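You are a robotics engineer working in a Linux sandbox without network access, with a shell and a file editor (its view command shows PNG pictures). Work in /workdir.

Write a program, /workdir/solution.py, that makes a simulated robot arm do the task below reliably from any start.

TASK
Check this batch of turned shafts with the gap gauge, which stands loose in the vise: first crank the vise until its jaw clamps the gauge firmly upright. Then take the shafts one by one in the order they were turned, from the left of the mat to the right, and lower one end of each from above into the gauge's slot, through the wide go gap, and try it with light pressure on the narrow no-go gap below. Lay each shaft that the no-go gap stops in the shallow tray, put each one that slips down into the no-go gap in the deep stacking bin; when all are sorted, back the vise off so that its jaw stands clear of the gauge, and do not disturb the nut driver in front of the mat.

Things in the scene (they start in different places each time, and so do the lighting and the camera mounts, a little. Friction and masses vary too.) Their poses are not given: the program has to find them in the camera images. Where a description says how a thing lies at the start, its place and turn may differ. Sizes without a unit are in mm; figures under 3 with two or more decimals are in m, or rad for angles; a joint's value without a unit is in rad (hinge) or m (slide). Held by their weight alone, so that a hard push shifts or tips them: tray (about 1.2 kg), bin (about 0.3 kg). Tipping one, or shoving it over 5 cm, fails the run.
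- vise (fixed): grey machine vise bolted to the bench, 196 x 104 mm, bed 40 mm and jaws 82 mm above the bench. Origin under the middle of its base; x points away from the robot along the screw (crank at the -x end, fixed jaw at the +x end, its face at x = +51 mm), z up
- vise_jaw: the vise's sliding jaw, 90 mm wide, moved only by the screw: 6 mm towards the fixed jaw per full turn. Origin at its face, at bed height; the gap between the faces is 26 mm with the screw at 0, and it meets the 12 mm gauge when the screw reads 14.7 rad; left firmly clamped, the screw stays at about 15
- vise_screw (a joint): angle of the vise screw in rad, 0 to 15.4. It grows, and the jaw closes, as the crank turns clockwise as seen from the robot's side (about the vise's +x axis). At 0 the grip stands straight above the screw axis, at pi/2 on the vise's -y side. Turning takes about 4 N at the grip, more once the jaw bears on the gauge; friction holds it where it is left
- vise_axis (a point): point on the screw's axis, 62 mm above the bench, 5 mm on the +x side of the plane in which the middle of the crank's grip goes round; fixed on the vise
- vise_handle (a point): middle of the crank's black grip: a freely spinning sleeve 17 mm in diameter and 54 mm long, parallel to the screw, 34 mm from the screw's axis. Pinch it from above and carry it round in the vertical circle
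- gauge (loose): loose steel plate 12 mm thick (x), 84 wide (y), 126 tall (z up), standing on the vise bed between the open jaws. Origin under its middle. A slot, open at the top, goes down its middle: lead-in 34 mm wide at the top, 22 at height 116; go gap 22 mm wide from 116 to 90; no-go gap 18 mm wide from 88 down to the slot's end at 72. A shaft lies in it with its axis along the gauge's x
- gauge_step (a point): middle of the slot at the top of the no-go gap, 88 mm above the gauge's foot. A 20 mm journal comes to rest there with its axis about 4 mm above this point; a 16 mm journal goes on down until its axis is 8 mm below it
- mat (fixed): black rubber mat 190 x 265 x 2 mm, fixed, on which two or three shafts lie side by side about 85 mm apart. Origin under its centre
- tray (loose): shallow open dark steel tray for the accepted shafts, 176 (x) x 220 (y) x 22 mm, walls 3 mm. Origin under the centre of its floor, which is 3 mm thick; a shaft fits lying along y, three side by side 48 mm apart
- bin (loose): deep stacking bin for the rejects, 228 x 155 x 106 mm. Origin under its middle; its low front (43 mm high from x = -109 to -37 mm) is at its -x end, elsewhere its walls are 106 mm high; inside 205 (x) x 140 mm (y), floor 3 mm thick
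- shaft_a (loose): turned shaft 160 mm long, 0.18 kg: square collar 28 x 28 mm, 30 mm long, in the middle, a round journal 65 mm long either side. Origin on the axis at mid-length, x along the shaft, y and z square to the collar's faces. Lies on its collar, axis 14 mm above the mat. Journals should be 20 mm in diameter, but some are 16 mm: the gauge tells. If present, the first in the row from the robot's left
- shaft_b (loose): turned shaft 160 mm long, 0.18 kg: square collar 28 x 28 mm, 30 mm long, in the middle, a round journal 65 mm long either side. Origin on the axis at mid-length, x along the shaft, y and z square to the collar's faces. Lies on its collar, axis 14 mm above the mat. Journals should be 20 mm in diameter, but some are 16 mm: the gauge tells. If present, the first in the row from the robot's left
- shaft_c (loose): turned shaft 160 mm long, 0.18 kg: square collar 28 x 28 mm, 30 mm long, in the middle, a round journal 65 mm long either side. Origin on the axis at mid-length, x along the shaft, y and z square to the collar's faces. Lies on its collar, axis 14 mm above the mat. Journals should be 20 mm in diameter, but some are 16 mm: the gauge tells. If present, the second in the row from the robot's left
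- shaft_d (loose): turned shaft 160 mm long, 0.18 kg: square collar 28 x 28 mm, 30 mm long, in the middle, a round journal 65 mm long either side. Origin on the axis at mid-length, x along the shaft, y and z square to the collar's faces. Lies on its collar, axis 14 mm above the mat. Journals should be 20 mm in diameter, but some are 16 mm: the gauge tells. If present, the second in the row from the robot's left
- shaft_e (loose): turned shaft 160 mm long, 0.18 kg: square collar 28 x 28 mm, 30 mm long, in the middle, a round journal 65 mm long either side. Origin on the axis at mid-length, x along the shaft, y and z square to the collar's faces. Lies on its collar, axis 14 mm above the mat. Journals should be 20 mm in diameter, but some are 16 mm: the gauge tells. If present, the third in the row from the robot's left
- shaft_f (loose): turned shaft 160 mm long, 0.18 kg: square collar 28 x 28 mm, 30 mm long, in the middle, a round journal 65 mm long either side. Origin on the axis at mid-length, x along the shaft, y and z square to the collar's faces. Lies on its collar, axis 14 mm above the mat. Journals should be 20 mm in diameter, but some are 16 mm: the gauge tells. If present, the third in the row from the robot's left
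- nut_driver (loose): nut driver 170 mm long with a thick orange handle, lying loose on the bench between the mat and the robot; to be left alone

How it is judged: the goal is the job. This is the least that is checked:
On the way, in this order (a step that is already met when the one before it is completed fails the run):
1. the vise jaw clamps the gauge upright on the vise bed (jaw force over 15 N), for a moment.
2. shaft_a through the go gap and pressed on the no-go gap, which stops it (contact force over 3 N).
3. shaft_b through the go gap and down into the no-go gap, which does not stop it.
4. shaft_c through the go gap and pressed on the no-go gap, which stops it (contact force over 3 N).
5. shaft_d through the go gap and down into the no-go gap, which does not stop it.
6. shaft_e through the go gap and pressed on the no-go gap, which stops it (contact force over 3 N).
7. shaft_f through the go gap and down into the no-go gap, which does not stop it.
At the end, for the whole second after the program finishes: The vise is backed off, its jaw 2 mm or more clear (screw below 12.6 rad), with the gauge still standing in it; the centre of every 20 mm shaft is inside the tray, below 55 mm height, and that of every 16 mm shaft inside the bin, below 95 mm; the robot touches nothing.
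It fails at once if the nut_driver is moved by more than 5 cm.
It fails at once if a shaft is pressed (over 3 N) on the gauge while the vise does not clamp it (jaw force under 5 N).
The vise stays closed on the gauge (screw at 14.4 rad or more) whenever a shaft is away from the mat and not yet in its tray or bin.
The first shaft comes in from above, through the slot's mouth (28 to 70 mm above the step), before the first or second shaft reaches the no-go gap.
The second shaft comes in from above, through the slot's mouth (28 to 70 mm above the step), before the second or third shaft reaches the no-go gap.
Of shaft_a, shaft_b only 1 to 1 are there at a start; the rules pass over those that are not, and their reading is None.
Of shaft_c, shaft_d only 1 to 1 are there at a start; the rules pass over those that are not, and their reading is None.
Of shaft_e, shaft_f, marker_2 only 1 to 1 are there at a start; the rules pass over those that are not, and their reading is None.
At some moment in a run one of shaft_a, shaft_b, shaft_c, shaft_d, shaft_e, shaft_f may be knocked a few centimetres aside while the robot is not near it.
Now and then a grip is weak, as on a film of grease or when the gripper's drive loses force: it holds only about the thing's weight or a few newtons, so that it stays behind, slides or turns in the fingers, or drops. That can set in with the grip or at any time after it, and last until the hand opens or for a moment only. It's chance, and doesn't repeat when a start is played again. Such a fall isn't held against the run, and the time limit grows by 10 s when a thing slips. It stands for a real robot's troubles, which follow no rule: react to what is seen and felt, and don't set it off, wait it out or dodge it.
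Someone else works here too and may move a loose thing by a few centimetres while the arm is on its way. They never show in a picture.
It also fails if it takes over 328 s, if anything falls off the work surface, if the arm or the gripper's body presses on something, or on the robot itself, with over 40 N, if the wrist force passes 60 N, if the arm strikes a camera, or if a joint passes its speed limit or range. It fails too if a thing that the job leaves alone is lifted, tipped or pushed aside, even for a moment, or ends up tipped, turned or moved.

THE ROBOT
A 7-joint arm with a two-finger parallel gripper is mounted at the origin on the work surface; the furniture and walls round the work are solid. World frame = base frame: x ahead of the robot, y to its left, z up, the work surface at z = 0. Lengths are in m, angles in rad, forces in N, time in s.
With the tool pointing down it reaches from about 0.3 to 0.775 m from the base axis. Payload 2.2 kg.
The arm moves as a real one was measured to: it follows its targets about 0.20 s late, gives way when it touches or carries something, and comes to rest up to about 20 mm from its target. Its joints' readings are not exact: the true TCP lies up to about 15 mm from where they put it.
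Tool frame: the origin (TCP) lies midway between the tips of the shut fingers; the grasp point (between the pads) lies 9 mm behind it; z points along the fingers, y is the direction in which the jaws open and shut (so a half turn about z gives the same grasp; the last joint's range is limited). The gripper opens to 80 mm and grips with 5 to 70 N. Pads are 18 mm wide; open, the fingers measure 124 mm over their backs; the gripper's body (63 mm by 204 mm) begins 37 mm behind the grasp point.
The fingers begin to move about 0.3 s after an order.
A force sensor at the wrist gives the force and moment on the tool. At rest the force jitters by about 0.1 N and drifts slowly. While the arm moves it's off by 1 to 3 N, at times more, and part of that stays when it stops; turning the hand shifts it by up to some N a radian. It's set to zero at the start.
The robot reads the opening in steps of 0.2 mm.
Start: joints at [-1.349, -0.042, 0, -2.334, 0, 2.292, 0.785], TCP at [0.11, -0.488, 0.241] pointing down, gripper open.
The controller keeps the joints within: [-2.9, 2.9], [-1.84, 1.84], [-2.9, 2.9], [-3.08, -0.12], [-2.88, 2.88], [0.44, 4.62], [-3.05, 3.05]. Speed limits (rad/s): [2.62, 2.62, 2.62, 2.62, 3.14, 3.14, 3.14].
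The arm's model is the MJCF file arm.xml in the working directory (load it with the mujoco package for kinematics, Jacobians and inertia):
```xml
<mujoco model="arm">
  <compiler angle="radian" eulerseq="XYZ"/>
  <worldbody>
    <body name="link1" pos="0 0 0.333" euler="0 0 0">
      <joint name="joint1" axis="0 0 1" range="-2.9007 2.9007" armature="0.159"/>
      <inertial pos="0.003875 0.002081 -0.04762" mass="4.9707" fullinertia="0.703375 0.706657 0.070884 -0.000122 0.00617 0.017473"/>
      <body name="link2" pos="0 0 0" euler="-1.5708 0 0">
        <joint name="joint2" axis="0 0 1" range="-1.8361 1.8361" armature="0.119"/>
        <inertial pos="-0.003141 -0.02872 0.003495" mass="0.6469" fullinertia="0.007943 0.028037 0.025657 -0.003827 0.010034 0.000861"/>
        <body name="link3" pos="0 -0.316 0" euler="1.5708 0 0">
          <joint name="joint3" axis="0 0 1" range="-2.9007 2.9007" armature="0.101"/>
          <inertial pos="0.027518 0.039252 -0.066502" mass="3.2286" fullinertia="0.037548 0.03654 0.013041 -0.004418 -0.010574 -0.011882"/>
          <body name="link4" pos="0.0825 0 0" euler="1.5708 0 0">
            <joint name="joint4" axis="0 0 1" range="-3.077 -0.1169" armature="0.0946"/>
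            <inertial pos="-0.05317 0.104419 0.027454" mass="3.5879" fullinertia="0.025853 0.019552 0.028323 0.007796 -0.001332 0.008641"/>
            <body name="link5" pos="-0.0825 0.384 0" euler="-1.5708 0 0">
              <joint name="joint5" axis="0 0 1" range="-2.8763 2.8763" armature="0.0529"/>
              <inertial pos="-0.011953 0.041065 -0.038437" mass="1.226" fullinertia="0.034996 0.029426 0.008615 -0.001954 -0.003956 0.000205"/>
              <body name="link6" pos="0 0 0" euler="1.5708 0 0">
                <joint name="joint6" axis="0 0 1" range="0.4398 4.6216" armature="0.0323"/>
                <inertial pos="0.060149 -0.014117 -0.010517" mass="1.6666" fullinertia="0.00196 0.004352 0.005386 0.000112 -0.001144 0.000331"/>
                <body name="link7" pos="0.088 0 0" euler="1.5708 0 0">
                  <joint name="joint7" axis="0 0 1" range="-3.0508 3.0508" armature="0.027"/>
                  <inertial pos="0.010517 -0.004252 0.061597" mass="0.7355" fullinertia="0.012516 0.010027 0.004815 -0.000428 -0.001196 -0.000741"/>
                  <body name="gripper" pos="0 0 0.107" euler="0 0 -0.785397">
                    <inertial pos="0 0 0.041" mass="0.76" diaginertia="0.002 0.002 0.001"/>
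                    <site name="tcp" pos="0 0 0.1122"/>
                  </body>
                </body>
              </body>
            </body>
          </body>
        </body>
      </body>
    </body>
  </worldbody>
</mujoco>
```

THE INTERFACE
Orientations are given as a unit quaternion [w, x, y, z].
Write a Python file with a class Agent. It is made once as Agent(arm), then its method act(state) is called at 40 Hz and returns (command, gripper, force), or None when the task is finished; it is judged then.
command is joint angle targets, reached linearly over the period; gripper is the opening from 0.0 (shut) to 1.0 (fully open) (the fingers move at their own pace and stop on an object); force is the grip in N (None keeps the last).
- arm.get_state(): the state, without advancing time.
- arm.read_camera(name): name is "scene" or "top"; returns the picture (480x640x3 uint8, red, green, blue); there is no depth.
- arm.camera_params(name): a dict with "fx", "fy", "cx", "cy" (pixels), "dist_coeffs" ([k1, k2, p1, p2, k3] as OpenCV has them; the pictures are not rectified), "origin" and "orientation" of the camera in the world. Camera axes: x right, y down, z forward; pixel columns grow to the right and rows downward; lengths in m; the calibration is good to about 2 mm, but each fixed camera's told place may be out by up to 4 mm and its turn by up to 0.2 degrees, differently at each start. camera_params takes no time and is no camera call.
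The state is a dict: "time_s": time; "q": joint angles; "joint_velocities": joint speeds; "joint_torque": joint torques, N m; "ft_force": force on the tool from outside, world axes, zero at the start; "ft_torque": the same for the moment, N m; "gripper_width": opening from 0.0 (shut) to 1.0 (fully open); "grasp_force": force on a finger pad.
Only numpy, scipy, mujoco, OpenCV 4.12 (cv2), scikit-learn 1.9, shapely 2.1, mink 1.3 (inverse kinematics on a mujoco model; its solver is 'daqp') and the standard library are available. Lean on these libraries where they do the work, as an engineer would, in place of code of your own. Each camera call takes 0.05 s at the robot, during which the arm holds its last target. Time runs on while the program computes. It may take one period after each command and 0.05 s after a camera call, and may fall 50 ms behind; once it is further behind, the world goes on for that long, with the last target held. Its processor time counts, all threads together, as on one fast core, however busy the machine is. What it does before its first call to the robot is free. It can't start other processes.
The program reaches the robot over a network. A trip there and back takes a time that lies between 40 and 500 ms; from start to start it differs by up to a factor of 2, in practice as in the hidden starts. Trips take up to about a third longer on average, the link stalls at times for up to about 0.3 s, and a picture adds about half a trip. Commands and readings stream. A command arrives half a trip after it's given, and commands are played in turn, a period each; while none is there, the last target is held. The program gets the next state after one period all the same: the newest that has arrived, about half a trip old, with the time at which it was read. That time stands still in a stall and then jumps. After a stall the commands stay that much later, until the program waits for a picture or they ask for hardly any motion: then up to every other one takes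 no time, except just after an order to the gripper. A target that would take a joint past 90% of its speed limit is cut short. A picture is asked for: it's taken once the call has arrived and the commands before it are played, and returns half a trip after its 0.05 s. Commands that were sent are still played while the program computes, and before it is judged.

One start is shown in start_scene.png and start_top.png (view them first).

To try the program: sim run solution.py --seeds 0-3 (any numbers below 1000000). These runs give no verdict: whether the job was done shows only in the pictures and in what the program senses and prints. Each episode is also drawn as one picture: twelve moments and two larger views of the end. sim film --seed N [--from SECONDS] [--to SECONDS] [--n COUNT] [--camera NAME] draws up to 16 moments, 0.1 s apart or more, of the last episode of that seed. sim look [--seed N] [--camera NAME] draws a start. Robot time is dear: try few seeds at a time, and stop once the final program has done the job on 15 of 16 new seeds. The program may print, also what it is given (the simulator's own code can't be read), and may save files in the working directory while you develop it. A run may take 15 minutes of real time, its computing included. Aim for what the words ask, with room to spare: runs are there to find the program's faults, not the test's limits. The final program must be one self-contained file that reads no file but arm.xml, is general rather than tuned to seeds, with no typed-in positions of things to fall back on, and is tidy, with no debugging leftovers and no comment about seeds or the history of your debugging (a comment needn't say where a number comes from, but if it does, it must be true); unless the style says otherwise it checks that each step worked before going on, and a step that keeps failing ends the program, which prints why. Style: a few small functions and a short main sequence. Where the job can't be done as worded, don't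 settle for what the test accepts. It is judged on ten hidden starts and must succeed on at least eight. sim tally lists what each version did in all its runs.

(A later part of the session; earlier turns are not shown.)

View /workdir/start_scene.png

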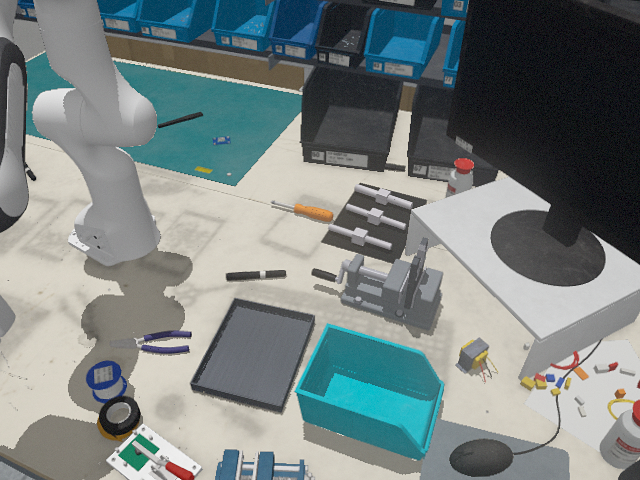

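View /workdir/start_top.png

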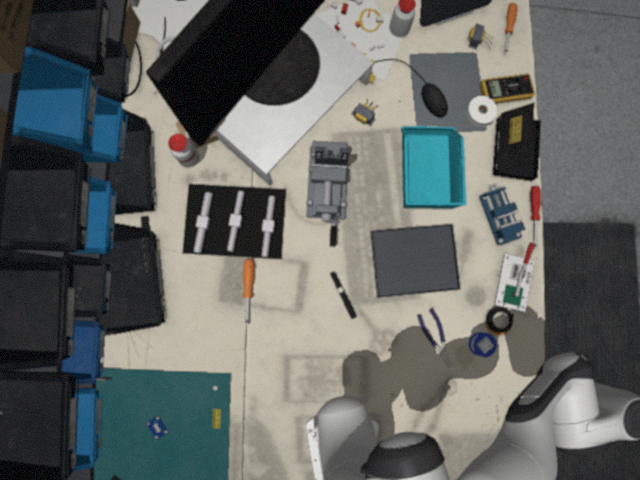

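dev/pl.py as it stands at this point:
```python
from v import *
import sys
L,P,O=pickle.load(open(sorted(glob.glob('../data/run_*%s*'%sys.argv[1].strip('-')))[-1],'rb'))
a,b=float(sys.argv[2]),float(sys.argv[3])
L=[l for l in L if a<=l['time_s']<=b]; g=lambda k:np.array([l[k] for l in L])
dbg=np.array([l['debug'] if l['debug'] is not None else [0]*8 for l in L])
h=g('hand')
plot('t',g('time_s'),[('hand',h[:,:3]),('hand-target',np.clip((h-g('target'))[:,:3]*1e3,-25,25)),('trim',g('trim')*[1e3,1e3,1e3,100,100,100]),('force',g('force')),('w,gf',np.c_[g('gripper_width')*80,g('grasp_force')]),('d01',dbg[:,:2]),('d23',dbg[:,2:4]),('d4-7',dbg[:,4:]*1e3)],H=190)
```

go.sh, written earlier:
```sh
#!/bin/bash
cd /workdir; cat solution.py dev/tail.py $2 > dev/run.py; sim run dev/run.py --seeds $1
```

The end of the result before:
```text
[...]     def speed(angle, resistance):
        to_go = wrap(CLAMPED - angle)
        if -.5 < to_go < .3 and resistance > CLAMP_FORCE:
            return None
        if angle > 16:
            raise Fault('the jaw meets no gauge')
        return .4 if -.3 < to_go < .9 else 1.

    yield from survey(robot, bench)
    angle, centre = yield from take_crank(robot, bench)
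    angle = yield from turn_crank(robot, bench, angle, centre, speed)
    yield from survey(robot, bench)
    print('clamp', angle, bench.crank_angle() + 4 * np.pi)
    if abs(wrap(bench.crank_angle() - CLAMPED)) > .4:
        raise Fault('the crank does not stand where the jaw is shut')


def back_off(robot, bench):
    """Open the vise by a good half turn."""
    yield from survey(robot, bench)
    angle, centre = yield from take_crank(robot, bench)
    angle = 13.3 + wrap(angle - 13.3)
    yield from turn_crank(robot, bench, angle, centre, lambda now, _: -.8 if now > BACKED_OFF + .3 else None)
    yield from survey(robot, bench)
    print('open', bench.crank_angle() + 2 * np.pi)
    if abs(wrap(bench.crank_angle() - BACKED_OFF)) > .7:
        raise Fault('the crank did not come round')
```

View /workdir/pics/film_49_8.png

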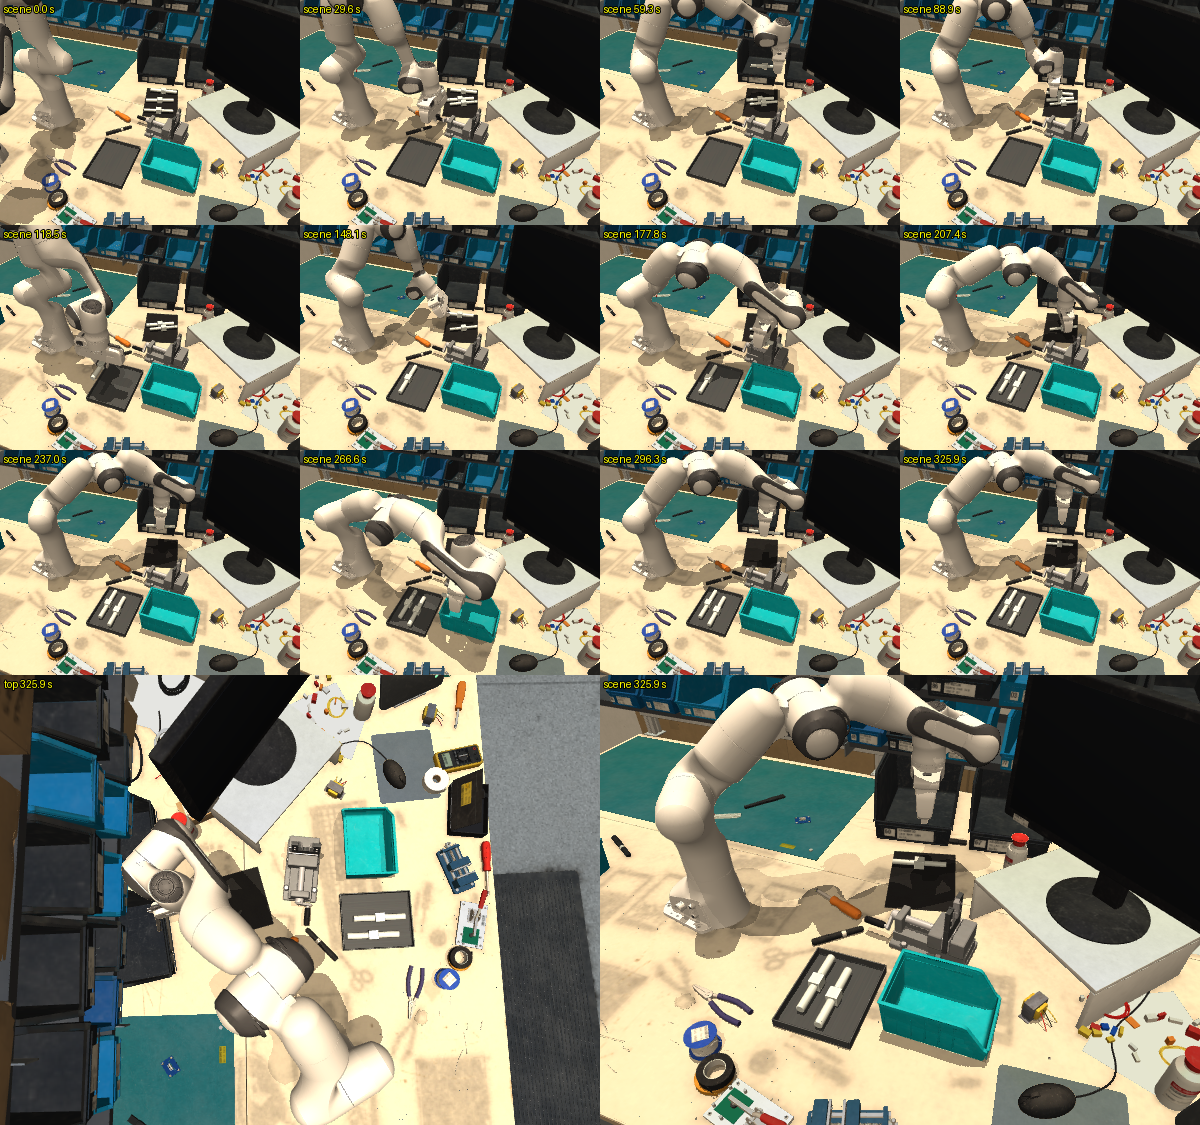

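```bash
cd /workdir/dev && grep -l "left alone" /tmp/bash_jobs.$UID/*/stdout | xargs ls -t | head -5; for f in $(grep -l "run_1799225536174410130" /tmp/bash_jobs.$UID/*/stdout | xargs ls -t | head -3); do echo $f; done; f=$(grep -l "errors.*run_1799225536174410130" /tmp/bash_jobs.$UID/*/stdout | head -1); cat $f | cut -c1-220
```

```bash
cd /workdir/dev && python pl.py 1799225536174410130 222 236; sim film --seed 8 --from 229 --to 232.5 --n 8
```

```text
run.py
t9.py
a6.py
a5.py
t8.py
run.py
t9.py
a6.py
```

```text
picture: /workdir/dev/pics/part_0_8.png
```

```bash
cd /workdir/dev && python - <<'E'
import pickle,glob
for f in sorted(glob.glob('../data/run_*'))[-4:]:
    L,P,O=pickle.load(open(f,'rb')); print('=====',f); print('\n'.join(o[:200] for o in O))
E
ls -t /tmp/bash_jobs.$UID | head; sim --help; sim tally --help
```

View /workdir/dev/pics/part_0_8.png

View /workdir/pics/t.png

```text
===== ../data/run_1799225312972859224.pkl
   0.0 DIAMETERS [21.0, 17.0]
   9.4 touch 2.437
  12.0 sight [-0.55  4.15] 0.325
  14.2 sight [0.32 4.46] 0.267
  17.1 sight [ 3.45 -2.74] 0.369
  42.2 centre [0.   2.32 3.85]
  46.4 clamp 14.925 14.826
  46.4 fallen 
   [423.58 417.43  15.     0.22   0.     0.  ] 0.38 
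   [423.72 417.55  15.     0.22   0.     0.  ] 0.38 
   [618.91  -1.4  131.82   1.36   0.18   0.  ] 0.00 
   [630.49  47.08 123.01  
  46.4 grasp [423.58 417.43  15.   217.2    0.     0.  ] 5.615 [  0.   0.   5.   0.   0. 250.] 0.040
  55.0 hover 0.285 0.289
  59.4 width 30.313 [ 0.53  0.39  1.27  0.04 -0.5   0.91]
  59.4 sorting a shaft: this grip is only good for laying the shaft back on the mat
  68.6 laid True [ 0.45  0.21  4.71  0.7  -0.83  0.21]
  73.9 grasp [503.46 386.31  16.   153.2    0.     0.  ] 6.953 [0. 0. 0. 0. 0. 0.] 0.048
  79.1 hover 0.453 0.455
  84.1 width 27.461 [ 0.38 -0.01  0.89 -0.12 -0.03  0.01]
  87.6 inhand [ 0.15 -0.    4.05] 0.008 0.176
  95.2 height 89.551 [-2.49  0.83  7.36] [  1.3    0.47 -57.56]
  97.8 inhand [ 0.29 -0.    4.55] 0.018 0.171
  97.8 GOOD
  98.7 spot [-48. -14.  17.   0.   0.   0.] 7.000 0
 101.3 tray [ 0.13  0.75  0.   -4.    0.    0.  ]
 101.3 spot [-48.  14.  17.   0.   0.   0.] 7.000 0
 106.0 laid True [ 0.1  -0.15  0.28  0.03 -0.81  0.92]
 111.0 in tray 1
 111.0 grasp [520.12 324.72  16.   177.2    0.     0.  ] 20.000 [0. 0. 0. 0. 0. 0.] 0.048
 116.4 hover 0.494 0.494
 121.1 width 27.461 [ 0.46  0.16  1.2  -0.08 -0.25 -0.18]
 124.4 inhand [-0.02 -0.    2.97] -0.024 0.177
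 133.2 height 78.284 [-1.82  0.29  7.09] [  3.23   0.81 -68.51]
 136.0 inhand [0.75 0.   5.03] 0.004 0.175
 136.0 REJECT
 138.7 bin [-0.03  2.4   0.   -2.    0.    0.  ]
 145.3 cover 0.000 0.288
 156.6 centre [0.   1.68 4.73]
 161.5 open 11.623
 161.5 errors [ 2.76  2.24  1.58 -3.44  2.02 -2.98  0.    1.2   2.94 -0.29] /workdir/data/run_1799225312972859224.pkl
===== ../data/run_1799225335253103160.pkl
   0.0 DIAMETERS [17.0, 20.0, 17.0]
   9.4 touch 2.319
  12.0 sight [-6.37 10.59] 0.429
  14.2 sight [-0.24  2.84] 0.375
  17.3 sight [2.73 0.82] 0.375
  41.0 centre [-0.    1.14  1.92]
  46.1 clamp 14.905 14.806
  46.1 grasp [440.47 400.1   16.    49.2    0.     0.  ] 5.235 [-70.   4.   5.   0.   0. 250.] 0.038
  51.9 hover 0.411 0.542
  56.5 width 14.706 [ 0.38  0.49  0.44  0.54 -0.16  0.73]
  56.5 sorting a shaft: this grip is only good for laying the shaft back on the mat
  66.5 laid True [-0.   -0.01  4.69 -0.6  -0.37  0.01]
  71.1 grasp [469.13 284.6   16.   197.2    0.     0.  ] 10.307 [0. 0. 0. 0. 0. 0.] 0.048
  75.9 hover 0.499 0.500
  80.4 width 27.461 [ 0.4   0.62  1.53  0.36 -1.19  0.95]
  84.0 inhand [-2.27 -0.   -0.31] 0.028 0.146
  92.6 height 78.864 [-1.62 -0.11  6.74] [  2.62   0.5  -67.61]
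  95.5 inhand [-3.   -0.   -0.99] -0.006 0.150
  95.5 REJECT
  98.5 bin [-0.01  0.15  0.   -2.    0.    0.  ]
 105.3 cover 0.000 0.275
 105.3 grasp [445.66 367.07  16.   211.2    0.     0.  ] 20.000 [0. 0. 0. 0. 0. 0.] 0.048
 110.1 hover 0.517 0.517
 114.7 width 27.461 [ 0.29  0.69  1.38  0.35 -1.23  0.38]
 117.7 inhand [-0.64  0.    0.6 ] 0.036 0.166
 125.0 height 90.219 [-2.82 -0.25  7.35] [  0.47  -0.04 -56.4 ]
 127.8 inhand [-0.76 -0.   -0.29] 0.014 0.167
 127.8 GOOD
 128.7 spot [-48. -14.  17.   0.   0.   0.] 7.000 0
 131.2 tray [ 0.88 -1.11  0.    6.    0.    0.  ]
 131.2 spot [-48. -14.  17.   0.   0.   0.] 7.000 0
 136.1 laid True [-0.21 -0.78  0.85  0.08 -1.61  2.52]
 141.2 in tray 1
 141.2 grasp [488.3  218.45  16.   221.2    0.     0.  ] 20.000 [0. 0. 0. 0. 0. 0.] 0.048
 146.3 hover 0.466 0.466
 150.9 width 27.461 [ 0.21  0.68  1.17  0.39 -1.05  0.12]
 154.0 inhand [-2.1   0.   -0.28] 0.010 0.146
 162.6 height 78.967 [-1.92 -0.01  7.32] [  2.74   0.5  -67.87]
 165.4 inhand [-2.71 -0.    0.77] -0.020 0.150
 165.4 REJECT
 168.2 bin [ 0.58  0.21  0.   -6.    0.    0.  ]
 175.0 cover 0.275 0.429
 186.2 centre [-0.    0.64  2.79]
 190.4 open 11.603
 190.4 errors [ 4.39  1.97  3.11 -2.92  1.53 -3.62 -0.   -4.26  7.56 -0.36] /workdir/data/run_1799225335253103160.pkl
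===== ../data/run_1799225454643788395.pkl
   0.0 DIAMETERS [20.0, 20.0, 20.0]
   8.8 touch 2.692
  11.2 sight [0.19 5.77] 0.426
  13.3 sight [-0.71  2.03] 0.366
  16.4 sight [-0.58  1.39] 0.476
  39.5 centre [-0.   -1.54  1.36]
  43.8 clamp 14.906 14.826
  43.8 grasp [505.62 369.17  16.   -88.8    0.     0.  ] 20.000 [0. 0. 0. 0. 0. 0.] 0.048
  48.6 hover 0.368 0.368
  53.2 width 27.611 [ 0.25  0.25  0.99 -0.06 -0.23 -0.03]
  56.4 inhand [-1.95 -0.    1.4 ] -0.002 0.172
  64.5 height 81.139 [-0.53  0.95  7.08] [  0.22  -1.45 -65.87]
  67.8 inhand [-5.65 -0.01 19.76] -0.398 0.178
  67.8 sorting a shaft: the shaft turned in the fingers while it was pressed
  76.3 laid True [ 0.09  0.35 26.62 -0.23 -0.12  0.46]
  81.0 grasp [511.83 366.32  16.   -42.8    0.     0.  ] 20.000 [0. 0. 0. 0. 0. 0.] 0.048
  85.8 hover 0.379 0.379
  90.4 width 27.461 [ 0.35  0.21  0.81 -0.68 -0.25  0.17]
  93.9 inhand [-3.91  0.    2.62] -0.022 0.174
 102.5 height 76.686 [-1.59  0.49  6.98] [  0.74  -2.36 -70.5 ]
 105.4 inhand [-3.07 -0.   16.99] -0.310 0.183
 105.4 sorting a shaft: the shaft turned in the fingers while it was pressed
 114.8 laid True [ 1.09  0.88  2.14 -0.31 -1.8   2.04]
 118.9 grasp [500.08 367.73  16.   -46.8    0.     0.  ] 20.000 [0. 0. 0. 0. 0. 0.] 0.048
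 123.5 hover 0.367 0.367
 128.1 width 27.461 [ 0.29  0.31  1.06 -1.15 -0.29  0.28]
 131.5 inhand [-1.95  0.    1.43] -0.004 0.171
 138.8 height 89.775 [-2.24  0.19  6.76] [  0.64  -2.61 -57.16]
 141.4 inhand [-2.1   0.    3.57] -0.002 0.170
 141.4 GOOD
 142.4 spot [-48. -14.  17.   0.   0.   0.] 7.000 0
 145.4 tray [ 0.45  0.3   0.   -4.    0.    0.  ]
 145.4 spot [-48. -14.  17.   0.   0.   0.] 7.000 0
 150.1 laid True [ 0.83 -0.62  0.71  0.26 -2.23  3.57]
 154.8 in tray 1
 154.8 grasp [ 463.45  250.69   16.   -122.8     0.      0.  ] 5.851 [0. 0. 0. 0. 0. 0.] 0.048
 159.3 hover 0.277 0.294
 163.8 width 27.461 [ 0.5   0.31  1.06  0.   -0.83  0.36]
 166.8 inhand [-3.9  0.   0.8] 0.002 0.174
 173.9 height 90.052 [-2.96 -0.01  7.34] [  0.69  -2.3  -56.89]
 176.6 inhand [-2.7  -0.    0.23] -0.004 0.176
 176.6 GOOD
 177.4 spot [ 4. 14. 17.  0.  0.  0.] 7.000 0
 180.6 tray [-0.15  0.3   0.   -2.    0.    0.  ]
 180.6 spot [ 4. 14. 17.  0.  0.  0.] 7.000 0
 185.3 laid True [ 0.91 -0.37  0.94 -0.67 -0.94  3.41]
 190.3 in tray 2
 190.3 grasp [494.01 197.16  16.   -24.8    0.     0.  ] 20.000 [0. 0. 0. 0. 0. 0.] 0.048
 194.3 hover 0.308 0.311
 199.1 width 27.461 [ 0.51  0.27  1.11  0.05 -1.05  0.28]
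 201.8 inhand [-2.4   0.    0.56] 0.010 0.172
 209.0 height 90.186 [-2.94 -0.21  7.13] [  1.19  -2.57 -56.7 ]
 211.5 inhand [-3.9  -0.    0.89] 0.004 0.170
 211.5 GOOD
 212.4 spot [ 48. -14.  17. 150.   0.   0.] 4.836 0.018
 215.9 tray [-0.   -0.15  0.    0.    0.    0.  ]
 215.9 spot [ 48. -14.  17. 150.   0.   0.] 4.836 0.018
 220.7 laid False [ 0.52 -0.35  1.17  0.06 -0.11 -1.55]
 225.5 in tray 3
 237.4 centre [-0.   -1.55  0.07]
 241.5 open 11.623
 241.5 errors [ 4.06  4.42  4.51 -0.69  0.24 -0.42  0.   -1.13  2.06 -0.28] /workdir/data/run_1799225454643788395.pkl
===== ../data/run_1799225536174410130.pkl
   0.0 DIAMETERS [21.5, 21.5, 18.0]
   8.9 touch 2.344
  11.4 sight [-3.43  1.98] 0.423
  13.6 sight [-1.07  5.75] 0.416
  16.4 sight [ 1.57 -0.42] 0.421
  40.4 centre [0.   2.77 2.04]
  45.0 clamp 14.895 14.826
  45.0 grasp [445.14 408.92  16.   205.2    0.     0.  ] 6.615 [ 70.   0.   5.   0.   0. 250.] 0.038
  51.3 hover 0.412 0.422
  56.0 width 18.758 [ 0.36  0.15  0.66  0.4  -0.31  0.51]
  56.0 sorting a shaft: this grip is only good for laying the shaft back on the mat
  64.9 laid True [ 1.09  0.5  18.2   1.33 -0.95 -0.58]
  69.8 grasp [436.39 374.7   16.   291.2    0.     0.  ] 8.763 [-35.   0.   0.   0.   0.   0.] 0.038
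  74.6 hover 0.513 0.513
  79.0 width 18.758 [ 0.56 -0.16  1.2  -0.01 -0.24  0.06]
  79.0 sorting a shaft: this grip is only good for laying the shaft back on the mat
  88.6 laid True [ 0.44  0.27 -0.28 -0.22 -2.23  0.96]
  92.5 grasp [431.67 376.18  16.   249.2    0.     0.  ] 6.000 [0. 4. 0. 0. 0. 0.] 0.048
  97.3 hover 0.478 0.480
 101.8 width 27.461 [ 0.37  0.22  1.15  0.05 -0.01 -0.07]
 104.9 inhand [ 0.15 -0.    2.77] 0.006 0.137
 112.1 height 89.758 [-2.7   0.14  7.12] [  0.85   0.16 -57.09]
 114.7 inhand [2.7  0.   4.23] 0.004 0.138
 114.7 GOOD
 115.7 spot [-48. -14.  17.   0.   0.   0.] 7.000 0
 118.7 tray [ 0.29  0.31  0.   -4.    0.    0.  ]
 118.7 spot [-48.  14.  17.   0.   0.   0.] 7.000 0
 123.3 laid True [-0.09 -0.17  0.74 -0.19 -0.35  0.29]
 128.4 in tray 1
 128.4 grasp [449.25 323.22  16.   469.2    0.     0.  ] 4.508 [ -70.    0.    5.    0. -600.  120.] 0.030
 135.4 hover 0.531 0.568
 139.8 width 18.758 [ 0.38  0.34  0.17 -0.61 -1.45  0.25]
 139.8 sorting a shaft: this grip is only good for laying the shaft back on the mat
 150.3 laid True [ 0.12  0.09  3.1  -0.73 -6.09  0.17]
 156.2 grasp [436.38 361.1   16.   229.2    0.     0.  ] 17.242 [0. 0. 0. 0. 0. 0.] 0.048
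 161.5 hover 0.487 0.487
 166.3 width 27.461 [ 0.45 -0.49  0.47 -0.26 -0.18 -1.18]
 170.3 inhand [1.61 0.   5.58] 0.038 0.132
 178.5 height 90.096 [-2.23 -0.55  7.03] [  0.42  -3.44 -57.43]
 181.8 inhand [1.58 0.   5.82] 0.050 0.125
 181.8 GOOD
 182.7 spot [  4. -14.  17.   0.   0.   0.] 7.000 0
 186.1 tray [-0.48  1.19  0.    0.    0.    0.  ]
 186.1 spot [  4. -14.  17.   0.   0.   0.] 7.000 0
 191.9 laid True [ 0.63 -0.1   0.27  0.8   0.38  1.12]
 197.9 in tray 2
 197.9 grasp [478.94 297.14  16.   537.2    0.     0.  ] 20.000 [0. 0. 0. 0. 0. 0.] 0.048
 203.6 hover 0.487 0.488
 208.3 width 27.461 [ 0.7  -0.26  0.88 -0.08 -0.65 -0.68]
 212.0 inhand [-0.   -0.    4.24] -0.012 0.132
 221.1 height 79.084 [-1.93 -0.67  6.94] [  0.97  -2.31 -68.04]
 224.5 inhand [-0.15 -0.    4.29] -0.002 0.135
 224.5 REJECT
 228.9 bin [-5.9   2.59  0.   14.    0.    0.  ]
 231.0 sorting a shaft: the hand bumped into something
 242.9 laid True [ 0.49 -0.13  0.03 -1.8  -1.24  0.06]
 248.9 cover 0.000 0.000
 248.9 grasp [432.83 369.75  16.   259.2    0.     0.  ] 18.822 [0. 0. 0. 0. 0. 0.] 0.048
 254.6 hover 0.515 0.515
 259.4 width 27.461 [ 0.72 -0.36  0.84 -0.39 -0.71 -0.93]
 265.3 bin [-0.03  1.8   0.   22.    0.    0.  ]
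 267.5 sorting a shaft: the hand bumped into something
 278.4 laid True [-0.1  -0.05  0.04  0.49  0.11  0.97]
 284.4 cover 0.000 0.000
 284.4 grasp [433.23 370.63  16.   261.2    0.     0.  ] 17.833 [0. 0. 0. 0. 0. 0.] 0.048
 289.9 hover 0.508 0.508
 294.5 width 27.461 [ 0.6  -0.6   0.81 -0.57 -0.36 -1.39]
 300.4 bin [ 0.43  1.66  0.   16.    0.    0.  ]
 302.4 sorting a shaft: the hand bumped into something
 315.4 laid True [ 0.11  0.11  0.18  0.18 -1.04  1.05]
 321.5 cover 0.000 0.000
 321.5 grasp [433.08 370.59  16.   263.2    0.     0.  ] 17.928 [0. 0. 0. 0. 0. 0.] 0.048
 324.0 errors [ 3.48  1.54  3.9  -4.41  1.27 -3.1  -0.   -1.7   1.16 -0.32] /workdir/data/run_1799225536174410130.pkl
50719d5bf3d9
usage: sim [-h] {run,look,film,tally} ...

positional arguments:
  {run,look,film,tally}

options:
  -h, --help            show this help message and exit
usage: sim tally [-h] [program]

positional arguments:
  program

options:
  -h, --help  show this help message and exit
```

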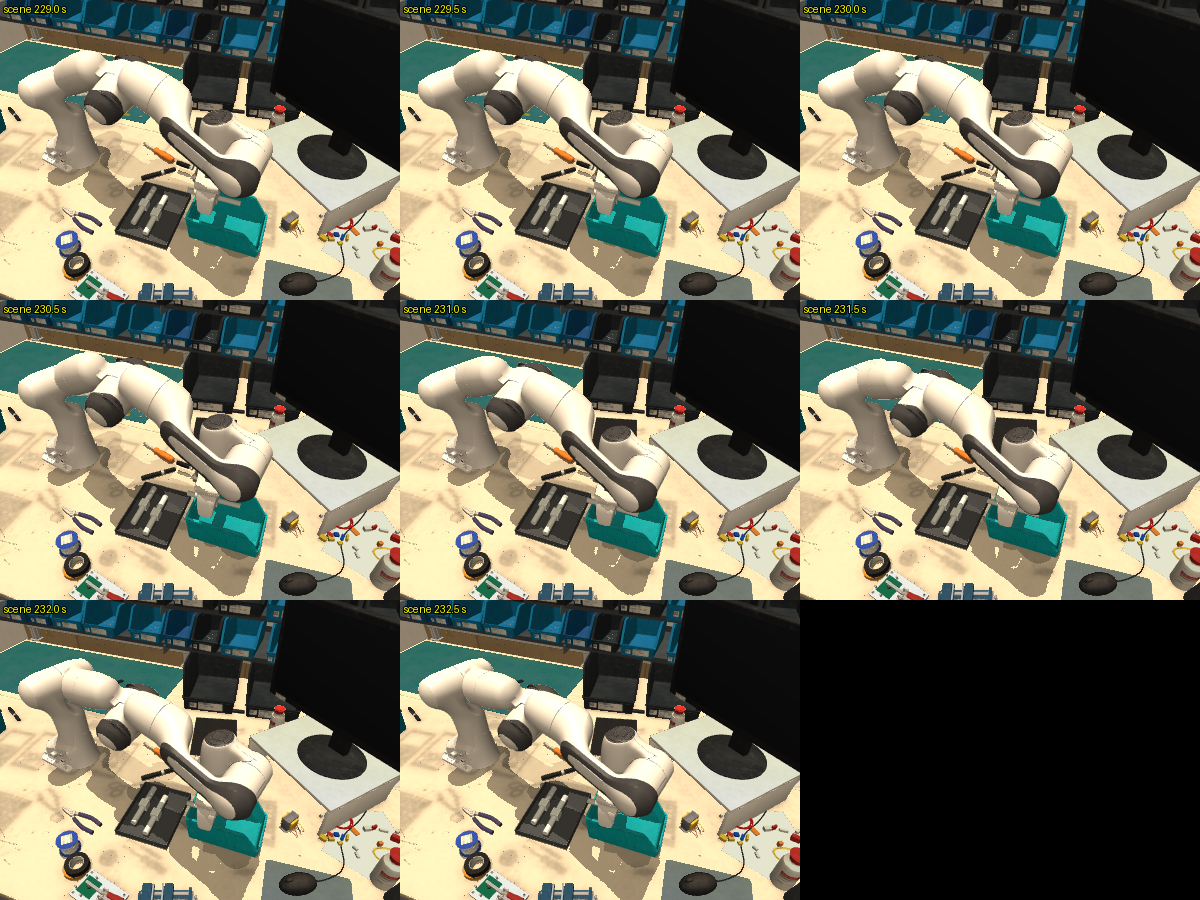

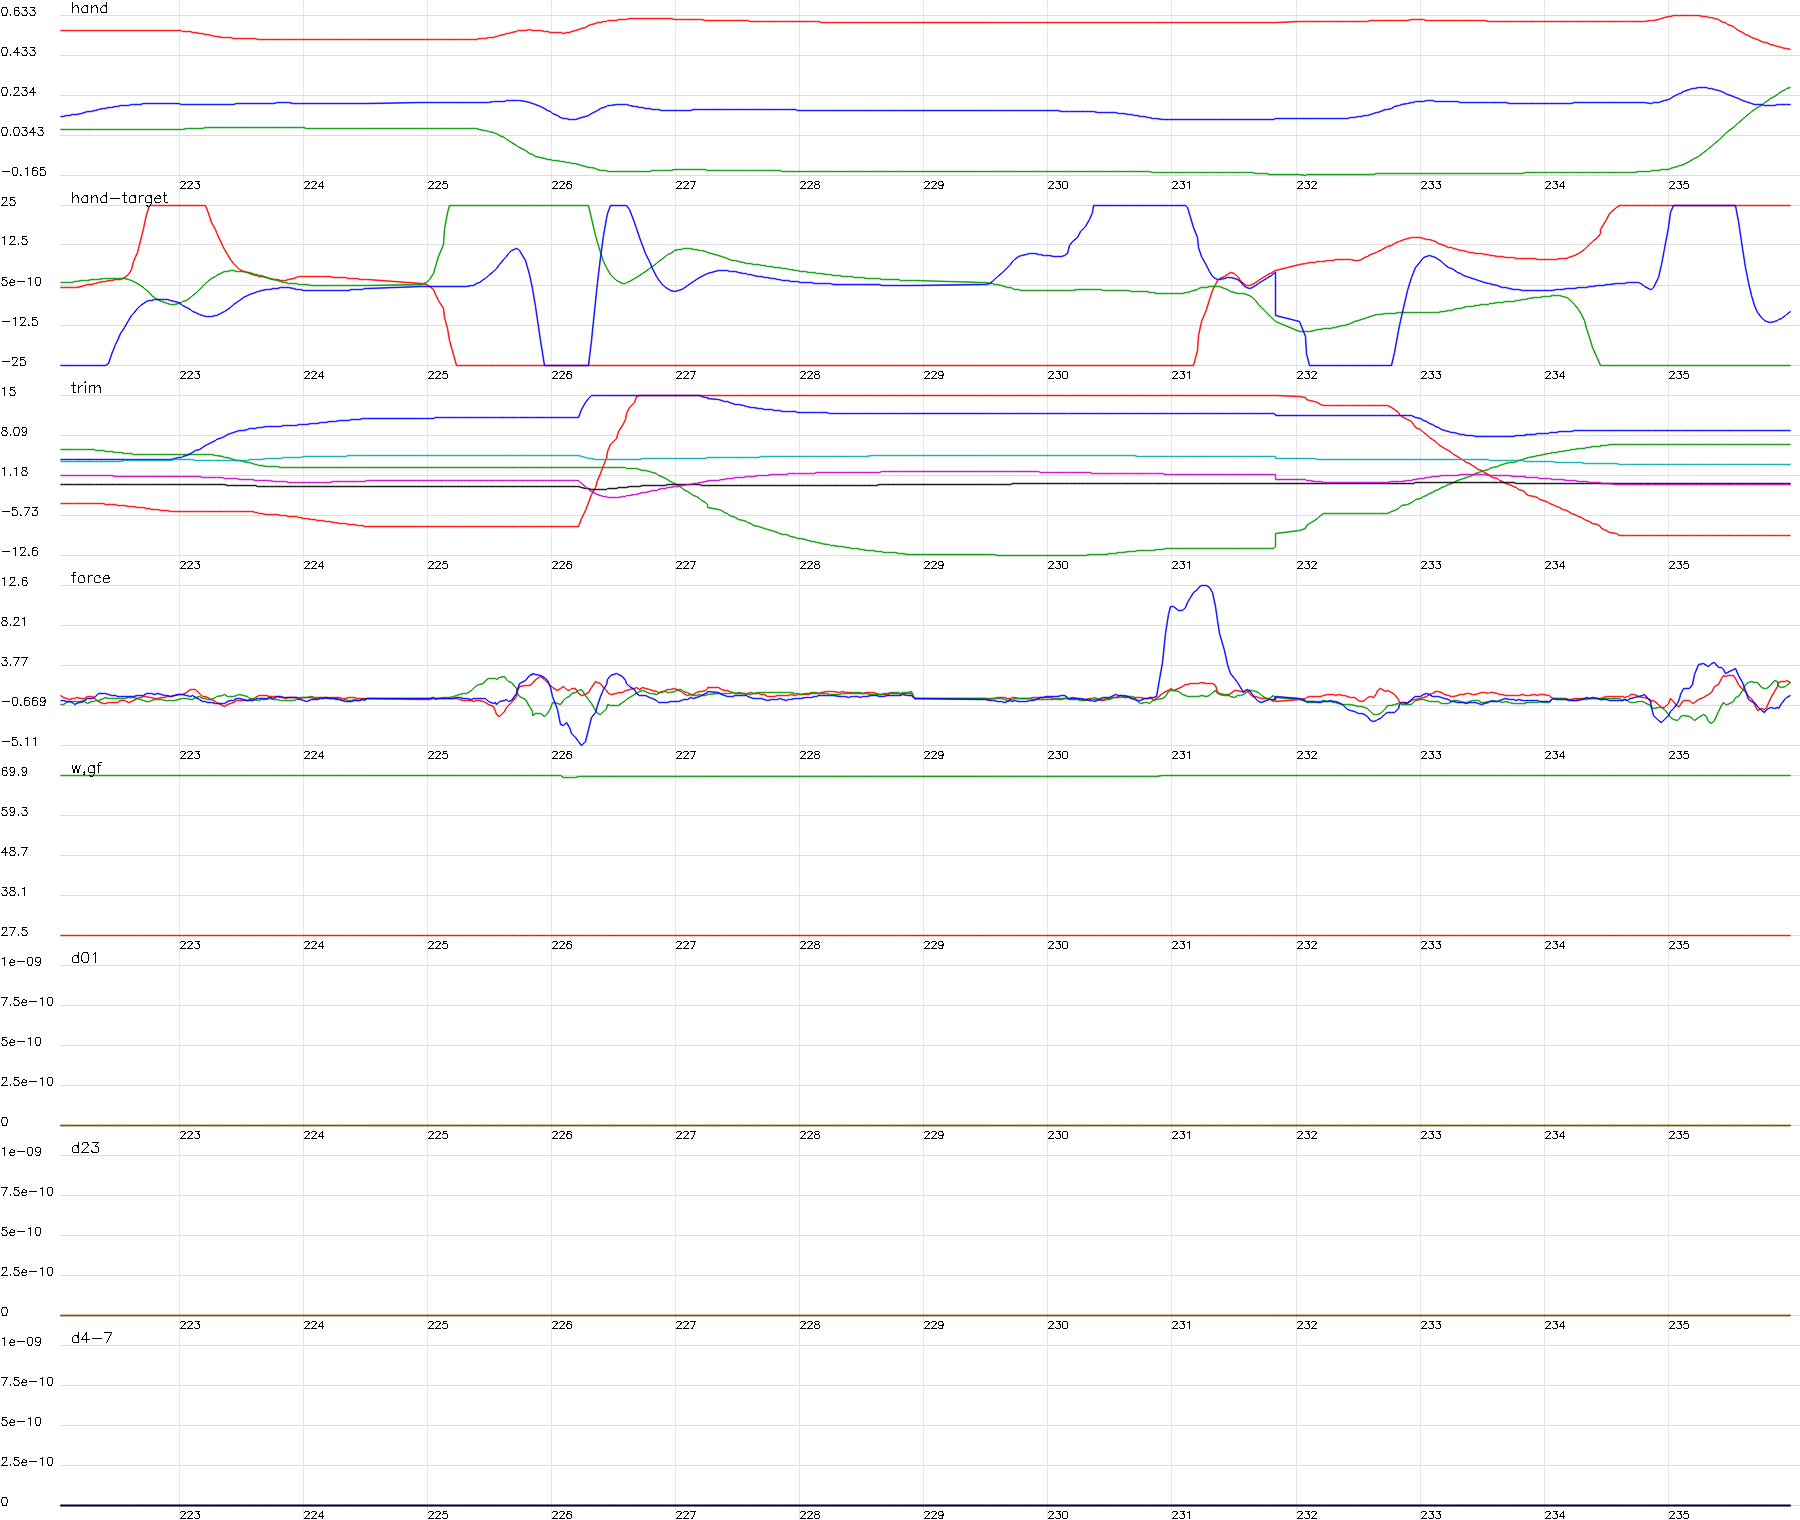

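```bash
cd /workdir/dev && python - <<'E'
import pickle,glob,numpy as np
np.set_printoptions(precision=2,suppress=True,linewidth=200)
L,P,O=pickle.load(open(sorted(glob.glob('../data/run_*'))[-1],'rb'))
for l in L[::160]: print('%.0f'%l['time_s'],l['q'],l['hand'],(l['hand']-l['target'])[:3]*1e3)
for f in sorted(glob.glob('../data/run_*'))[-4:]:
    L,P,O=pickle.load(open(f,'rb')); q=np.array([l['q'] for l in L]); print(q.min(0),q.max(0), np.abs([l['joint_velocities'] for l in L]).max(0))
E
sed -i 's/^sim run/sim run/' go.sh; ls -la /tmp/bash_jobs.$UID/*
```

```bash
cd /workdir && sim tally dev/run.py; sim run --help; sim film --help
```

```text
0 [-1.35 -0.04  0.   -2.34  0.    2.29  0.79] [ 0.11 -0.49  0.25 -1.35  0.01  0.  ] [-0.01 -0.01  0.  ]
7 [-0.41  0.31  0.01 -2.61 -0.    2.92  0.36] [ 0.39 -0.17  0.04  0.03  0.    0.  ] [-0.32  0.22  7.01]
11 [ 0.08 -0.19  0.01 -2.66 -0.01  2.47  1.53] [ 0.41  0.04  0.2  -0.65  0.   -0.01] [ -8.22 -51.42   1.62]
15 [ 0.63  0.06  0.   -2.36 -0.    2.42  2.67] [ 0.4   0.3   0.2  -1.24 -0.   -0.  ] [-1.09  2.88 71.94]
20 [ 0.21 -0.81 -0.01 -2.93 -0.01  2.13  1.  ] [ 0.28  0.06  0.27 -0.    0.    0.  ] [-1.24  0.3  -1.45]
24 [ 0.13  0.34 -0.01 -2.62 -0.76  3.1   1.78] [ 0.42  0.11  0.04 -0.11 -0.15  0.  ] [ 0.52 -0.56  0.31]
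28 [ 0.19  0.11 -0.   -2.72 -0.22  2.98  1.31] [ 0.42  0.1   0.1  -0.11 -0.15  0.01] [ 5.22 25.21  0.88]
32 [ 0.03  0.35 -0.   -2.62 -0.9   3.11  1.83] [ 0.41  0.08  0.03 -0.11 -0.15 -0.  ] [ -0.98 -18.2    2.23]
36 [ 0.16  0.11 -0.   -2.73 -0.21  2.99  1.26] [ 0.41  0.08  0.1  -0.11 -0.15  0.01] [ 4.8  22.77 11.69]
40 [ 0.    0.32 -0.01 -2.62 -1.04  3.09  1.93] [ 0.41  0.07  0.04 -0.12 -0.17 -0.03] [ -2.1  -25.79  22.39]
44 [ 0.2  -0.83 -0.   -2.94  0.    2.12  1.  ] [ 0.28  0.06  0.27 -0.01 -0.01  0.  ] [-3.46  0.74  0.51]
51 [ 0.65  0.66 -0.   -1.8   0.41  2.55  0.9 ] [ 0.52  0.42  0.08  0.21 -0.01  0.25] [4.77 1.45 0.2 ]
55 [ 0.66  0.78 -0.   -1.77  0.46  2.63  0.85] [ 0.51  0.42  0.02  0.21 -0.    0.25] [0.5  0.45 1.78]
59 [ 0.64  0.46 -0.   -1.82  0.32  2.36  1.  ] [0.51 0.42 0.19 0.21 0.01 0.25] [-0.76 -0.49 -5.7 ]
63 [ 0.66  0.63 -0.01 -1.87 -0.    2.51  1.2 ] [ 0.5   0.39  0.07  0.25  0.   -0.  ] [-0.52 -1.53 11.08]
67 [ 0.66  0.43 -0.01 -1.84 -0.    2.28  1.19] [ 0.5   0.4   0.19  0.26 -0.    0.  ] [14.88 19.9  -8.15]
72 [ 0.7  -0.   -0.01 -2.38 -0.01  2.4   1.24] [ 0.38  0.32  0.22  0.26 -0.02 -0.  ] [-23.61 -44.34  21.56]
77 [ 0.74  0.52 -0.01 -2.21  0.01  2.74  1.22] [ 0.4   0.36  0.03  0.29  0.   -0.  ] [ 0.15 -0.56 10.22]
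81 [ 0.74  0.51 -0.01 -2.2   0.01  2.71  1.22] [ 0.41  0.37  0.04  0.29  0.   -0.  ] [  2.59   2.73 -85.36]
85 [ 0.75  0.39 -0.01 -2.24  0.    2.64  1.27] [ 0.4   0.37  0.09  0.26 -0.   -0.  ] [ 0.69  0.56 16.56]
89 [ 0.75  0.57 -0.01 -2.2   0.01  2.78  1.26] [ 0.4   0.37  0.02  0.26 -0.    0.  ] [ 0.67  0.44 -1.21]
94 [ 0.21 -0.83 -0.02 -2.93 -0.    2.11  0.99] [0.27 0.06 0.27 0.   0.   0.01] [-9.63 -9.71  2.31]
98 [ 0.72  0.52 -0.01 -2.12  0.01  2.65  1.25] [ 0.43  0.38  0.06  0.25  0.   -0.  ] [-1.62 -2.66 15.88]
102 [ 0.73  0.56 -0.01 -2.08  0.01  2.64  1.25] [ 0.43  0.38  0.05  0.25  0.01 -0.  ] [   3.49    3.38 -142.64]
107 [ 0.11  0.22 -0.01 -2.17 -0.    2.4   1.01] [ 0.55  0.06  0.19 -0.11  0.   -0.  ] [-0.99 -0.02  3.73]
111 [ 0.11  0.33 -0.01 -2.18 -0.    2.52  1.  ] [ 0.56  0.06  0.13 -0.11 -0.   -0.  ] [0.45 0.03 8.32]
115 [ 0.14  0.09 -0.01 -2.32  0.    2.42  1.02] [ 0.51  0.07  0.2  -0.1  -0.    0.  ] [1.06 0.94 0.9 ]
120 [-0.41 -0.07 -0.01 -2.75 -0.    2.69  1.92] [ 0.36 -0.16  0.13 -1.55  0.   -0.  ] [  2.75 -13.91   7.72]
124 [-0.37  0.34 -0.01 -2.72  0.04  3.07  1.92] [ 0.36 -0.14  0.02 -1.55 -0.    0.01] [ 2.53  0.74 -1.  ]
128 [ 0.19 -0.81  0.01 -2.93  0.    2.13  0.99] [ 0.28  0.06  0.27 -0.    0.   -0.  ] [-2.59 -0.58 -2.42]
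136 [ 0.61  0.44 -0.01 -2.7  -0.07  3.76  0.96] [ 0.39  0.29  0.08  0.47 -0.6   0.12] [-0.75 -0.76 32.9 ]
140 [ 0.62  0.65 -0.01 -2.61 -0.05  3.88  0.95] [ 0.39  0.29  0.02  0.47 -0.6   0.12] [0. 0. 0.]
144 [ 0.81  0.02  0.   -2.68  0.57  3.43  0.51] [ 0.4   0.32  0.22  0.47 -0.68  0.07] [ 35.88 -30.23  68.02]
148 [ 1.04  0.57  0.   -2.47  0.91  3.68  0.64] [ 0.37  0.35  0.06  0.25 -0.6   0.  ] [-0.02  0.49  9.55]
152 [ 1.04  0.53  0.   -2.47  0.97  3.66  0.58] [ 0.37  0.35  0.07  0.25 -0.6   0.  ] [   1.7     0.81 -117.17]
157 [ 1.04 -0.35 -0.66 -2.51  2.85  4.04 -1.77] [ 0.26  0.06  0.27  0.   -0.03 -0.  ] [-22.09  -5.47   1.84]
161 [ 0.52  0.93  0.28 -1.32  2.85  4.07 -1.71] [ 0.44  0.36  0.08  0.23  0.   -0.  ] [-0.77 -1.08  0.55]
166 [ 0.55  1.05  0.24 -1.27  2.85  4.   -1.72] [0.44 0.36 0.02 0.23 0.   0.  ] [0.   0.15 0.6 ]
170 [-0.15  0.6   0.41 -1.61  2.85  4.13 -1.88] [ 0.51  0.07  0.19 -0.11 -0.   -0.01] [-1.75  3.85 -0.62]
174 [-0.11  0.78  0.35 -1.36  2.85  4.19 -1.95] [ 0.56  0.06  0.17 -0.11  0.    0.  ] [0.02 0.08 6.83]
178 [-0.09  0.82  0.32 -1.38  2.85  4.12 -1.95] [ 0.56  0.06  0.13 -0.11 -0.   -0.  ] [ 0.45  0.57 13.45]
183 [-0.17  0.6   0.42 -1.61  2.85  4.13 -1.9 ] [ 0.51  0.07  0.19 -0.11 -0.   -0.  ] [63.8  -6.83 -0.76]
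187 [-0.73  0.49  0.42 -1.96  2.85  3.89 -0.95] [ 0.41 -0.17  0.14 -1.55  0.    0.  ] [ 0.78 -1.15  8.46]
191 [-0.56  0.7   0.23 -1.93  2.85  3.68 -0.94] [ 0.4  -0.17  0.02 -1.55  0.   -0.  ] [-0.37  0.15  9.4 ]
195 [-0.18  0.17  0.44 -2.22  2.85  4.   -1.68] [ 0.35  0.04  0.21 -0.2   0.01 -0.16] [ 71.88 -16.09 -59.91]
201 [ 0.42  0.52  0.29 -1.63  2.85  4.28 -2.14] [ 0.41  0.26  0.23  0.6   0.11 -0.13] [-72.39 -33.31 113.43]
205 [ 0.4   0.99  0.26 -1.32  2.85  4.   -2.15] [ 0.48  0.3   0.04  0.54 -0.    0.  ] [-0.71 -0.39  8.39]
209 [ 0.35  0.76  0.35 -1.28  2.85  4.26 -2.15] [ 0.49  0.3   0.21  0.53 -0.03 -0.02] [ -5.01 105.67  11.14]
214 [-0.13  0.75  0.38 -1.37  2.85  4.22 -1.95] [ 0.55  0.06  0.19 -0.1   0.    0.01] [-3.46  0.68  1.7 ]
218 [-0.09  0.82  0.33 -1.37  2.85  4.14 -1.95] [ 0.55  0.06  0.14 -0.11  0.    0.  ] [-0.67 -0.46  5.29]
222 [-0.08  0.84  0.31 -1.38  2.85  4.1  -1.95] [ 0.56  0.06  0.12 -0.11 -0.01 -0.  ] [  1.25   0.55 -24.99]
226 [-0.32  1.16  0.3  -0.89  2.85  4.55 -2.49] [ 0.55 -0.1   0.11  0.09  0.28  0.06] [-99.69  46.45 -65.58]
231 [-0.38  1.09  0.3  -0.88  2.85  4.35 -2.51] [ 0.6  -0.15  0.14  0.03  0.    0.  ] [-45.31  -1.88  43.31]
235 [-0.33  1.2   0.31 -0.51  2.85  4.61 -2.56] [ 0.6  -0.15  0.2   0.03  0.02  0.01] [ 32.92 -79.11   0.66]
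239 [ 0.53  0.92  0.28 -1.3   2.85  4.09 -1.73] [ 0.44  0.37  0.09  0.26 -0.01 -0.  ] [ 1.6   1.26 16.85]
243 [ 0.56  1.05  0.25 -1.26  2.85  4.01 -1.73] [ 0.43  0.37  0.02  0.25 -0.    0.  ] [ 0.26 -0.33 13.04]
247 [-0.11  0.2   0.5  -2.17  2.85  4.01 -1.78] [ 0.36  0.1   0.22  0.01  0.01 -0.13] [ 80.59  35.5  -54.94]
252 [ 0.54  0.52  0.31 -1.65  2.85  4.26 -1.74] [ 0.36  0.32  0.23  0.35  0.05 -0.14] [-69.81 -52.   117.37]
257 [ 0.55  1.01  0.26 -1.28  2.85  4.02 -1.73] [ 0.43  0.37  0.04  0.26 -0.    0.  ] [ 0.01 -0.18 10.43]
261 [ 0.51  0.79  0.34 -1.25  2.85  4.28 -1.73] [ 0.44  0.37  0.2   0.26 -0.02 -0.01] [-10.17  44.56   7.51]
265 [-0.36  1.1   0.3  -0.81  2.85  4.41 -2.5 ] [ 0.6  -0.15  0.16  0.01  0.   -0.  ] [-39.98   1.79  -0.93]
269 [-0.32  1.24  0.3  -0.43  2.85  4.61 -2.59] [ 0.61 -0.16  0.19  0.04 -0.01  0.  ] [13.65 -7.68 -2.55]
273 [ 0.52  0.94  0.29 -1.32  2.85  4.07 -1.74] [0.43 0.36 0.08 0.26 0.01 0.  ] [ -3.05  -3.22 -10.91]
277 [ 0.55  1.01  0.26 -1.28  2.85  4.03 -1.73] [0.43 0.37 0.04 0.26 0.   0.  ] [-0.15 -0.14 12.04]
281 [ 0.47  0.75  0.36 -1.32  2.85  4.26 -1.72] [ 0.43  0.36  0.21  0.24 -0.01 -0.01] [ 83.73 162.05 -31.3 ]
286 [ 1.27 -0.3  -0.74 -2.46  2.85  3.98 -1.68] [ 0.27  0.12  0.27  0.07 -0.08  0.02] [-114.03 -158.04   47.19]
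291 [ 0.54  0.95  0.27 -1.3   2.85  4.06 -1.73] [ 0.43  0.37  0.07  0.26 -0.01  0.  ] [ 0.73 -0.72 29.34]
295 [ 0.57  1.06  0.24 -1.24  2.85  4.01 -1.74] [ 0.43  0.37  0.02  0.26 -0.   -0.  ] [  0.6   -0.61 -53.81]
299 [-0.29  1.34  0.28 -0.37  2.85  4.59 -2.54] [ 0.61 -0.14  0.15  0.01  0.   -0.01] [-29.07   6.53 -10.03]
303 [-0.31  1.41  0.29 -0.32  2.85  4.59 -2.59] [ 0.6  -0.16  0.12  0.02  0.03  0.02] [-1.34 -7.01  5.12]
307 [ 0.47  0.82  0.37 -1.21  2.85  4.3  -1.78] [0.45 0.36 0.2  0.27 0.   0.  ] [14.94 -3.14 72.93]
311 [ 0.53  0.94  0.28 -1.31  2.85  4.06 -1.73] [ 0.43  0.36  0.07  0.25 -0.    0.  ] [-0.5  -2.06  0.84]
315 [ 0.56  1.05  0.25 -1.26  2.85  4.   -1.74] [ 0.43  0.37  0.02  0.26 -0.    0.  ] [-0.16 -0.11 11.55]
319 [-0.08  0.2   0.46 -2.18  2.85  4.   -1.79] [ 0.36  0.09  0.21  0.01  0.01 -0.14] [ 78.08  28.72 -58.35]
[-1.35 -0.86 -0.02 -2.95 -0.73  2.09  0.21] [ 0.78  0.73  0.01 -1.7   0.62  3.1   2.67] [1.09 1.44 0.08 1.47 2.08 1.41 2.23]
[-1.35 -0.84 -0.02 -2.93 -0.48  2.1   0.32] [ 0.86  0.82  0.01 -1.44  0.83  3.05  2.63] [1.15 1.42 0.07 1.43 1.13 1.36 2.17]
[-1.35 -0.85 -0.03 -2.94 -0.02  2.1   0.02] [ 0.63  0.73  0.02 -1.66  1.28  3.09  2.63] [1.09 1.44 0.1  1.44 1.79 1.2  2.12]
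[-1.35 -0.85 -0.74 -2.97 -1.07  2.09 -2.59] [ 1.3   1.47  0.6  -0.22  2.85  4.62  2.68] [2.19 1.49 2.18 1.42 2.54 2.15 2.31]
total 28
drwx------ 2 agent agent 4096 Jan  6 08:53 .
drwx------ 3 agent agent 4096 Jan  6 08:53 ..
-rw-r--r-- 1 agent agent    5 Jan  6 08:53 pid
-rw-r--r-- 1 agent agent    0 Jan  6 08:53 stderr
-rw-r--r-- 1 agent agent 8346 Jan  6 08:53 stdout
-rw-r--r-- 1 agent agent  311 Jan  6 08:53 waiter
```

```text
version 1, dev/snap.py: 8 runs, on seeds 0-7; peak wrist force 0 N, highest fall 0 mm, largest shift of a thing to be left alone 0 mm
version 2, dev/ident.py: 2 runs, on seeds 0-1; peak wrist force 12 N, highest fall 0 mm, largest shift of a thing to be left alone 0 mm
version 3, dev/cal.py: 2 runs, on seeds 2-3; peak wrist force 12 N, highest fall 0 mm, largest shift of a thing to be left alone 0 mm
version 4, dev/snap.py: 24 runs, on seeds 8-31; peak wrist force 0 N, highest fall 0 mm, largest shift of a thing to be left alone 0 mm
version 5, dev/run.py: 1 runs, on seeds 4; peak wrist force 17 N, highest fall 0 mm, largest shift of a thing to be left alone 0 mm
version 6, dev/run.py: 1 runs, on seeds 5; peak wrist force 4 N, highest fall 0 mm, largest shift of a thing to be left alone 0 mm
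version 7, dev/run.py: 1 runs, on seeds 4; peak wrist force 25 N, highest fall 38 mm, largest shift of a thing to be left alone 0 mm
version 8, dev/run.py: 1 runs, on seeds 6; peak wrist force 27 N, highest fall 0 mm, largest shift of a thing to be left alone 0 mm
version 9, dev/run.py: 1 runs, on seeds 6; peak wrist force 38 N, highest fall 0 mm, largest shift of a thing to be left alone 0 mm
version 10, dev/run.py: 4 runs, on seeds 0-3; peak wrist force 28 N, highest fall 45 mm, largest shift of a thing to be left alone 0 mm
version 11, dev/run.py as it stands: 4 runs, on seeds 0-1,7-8; peak wrist force 28 N, highest fall 40 mm, largest shift of a thing to be left alone 21 mm
usage: sim run [-h] [--seeds SEEDS] [--film] program

positional arguments:
  program

options:
  -h, --help     show this help message and exit
  --seeds SEEDS
  --film
usage: sim film [-h] [--seed SEED] [--from START] [--to STOP] [--n N]
                [--camera CAMERA]

options:
  -h, --help       show this help message and exit
  --seed SEED
  --from START
  --to STOP
  --n N
  --camera CAMERA
```

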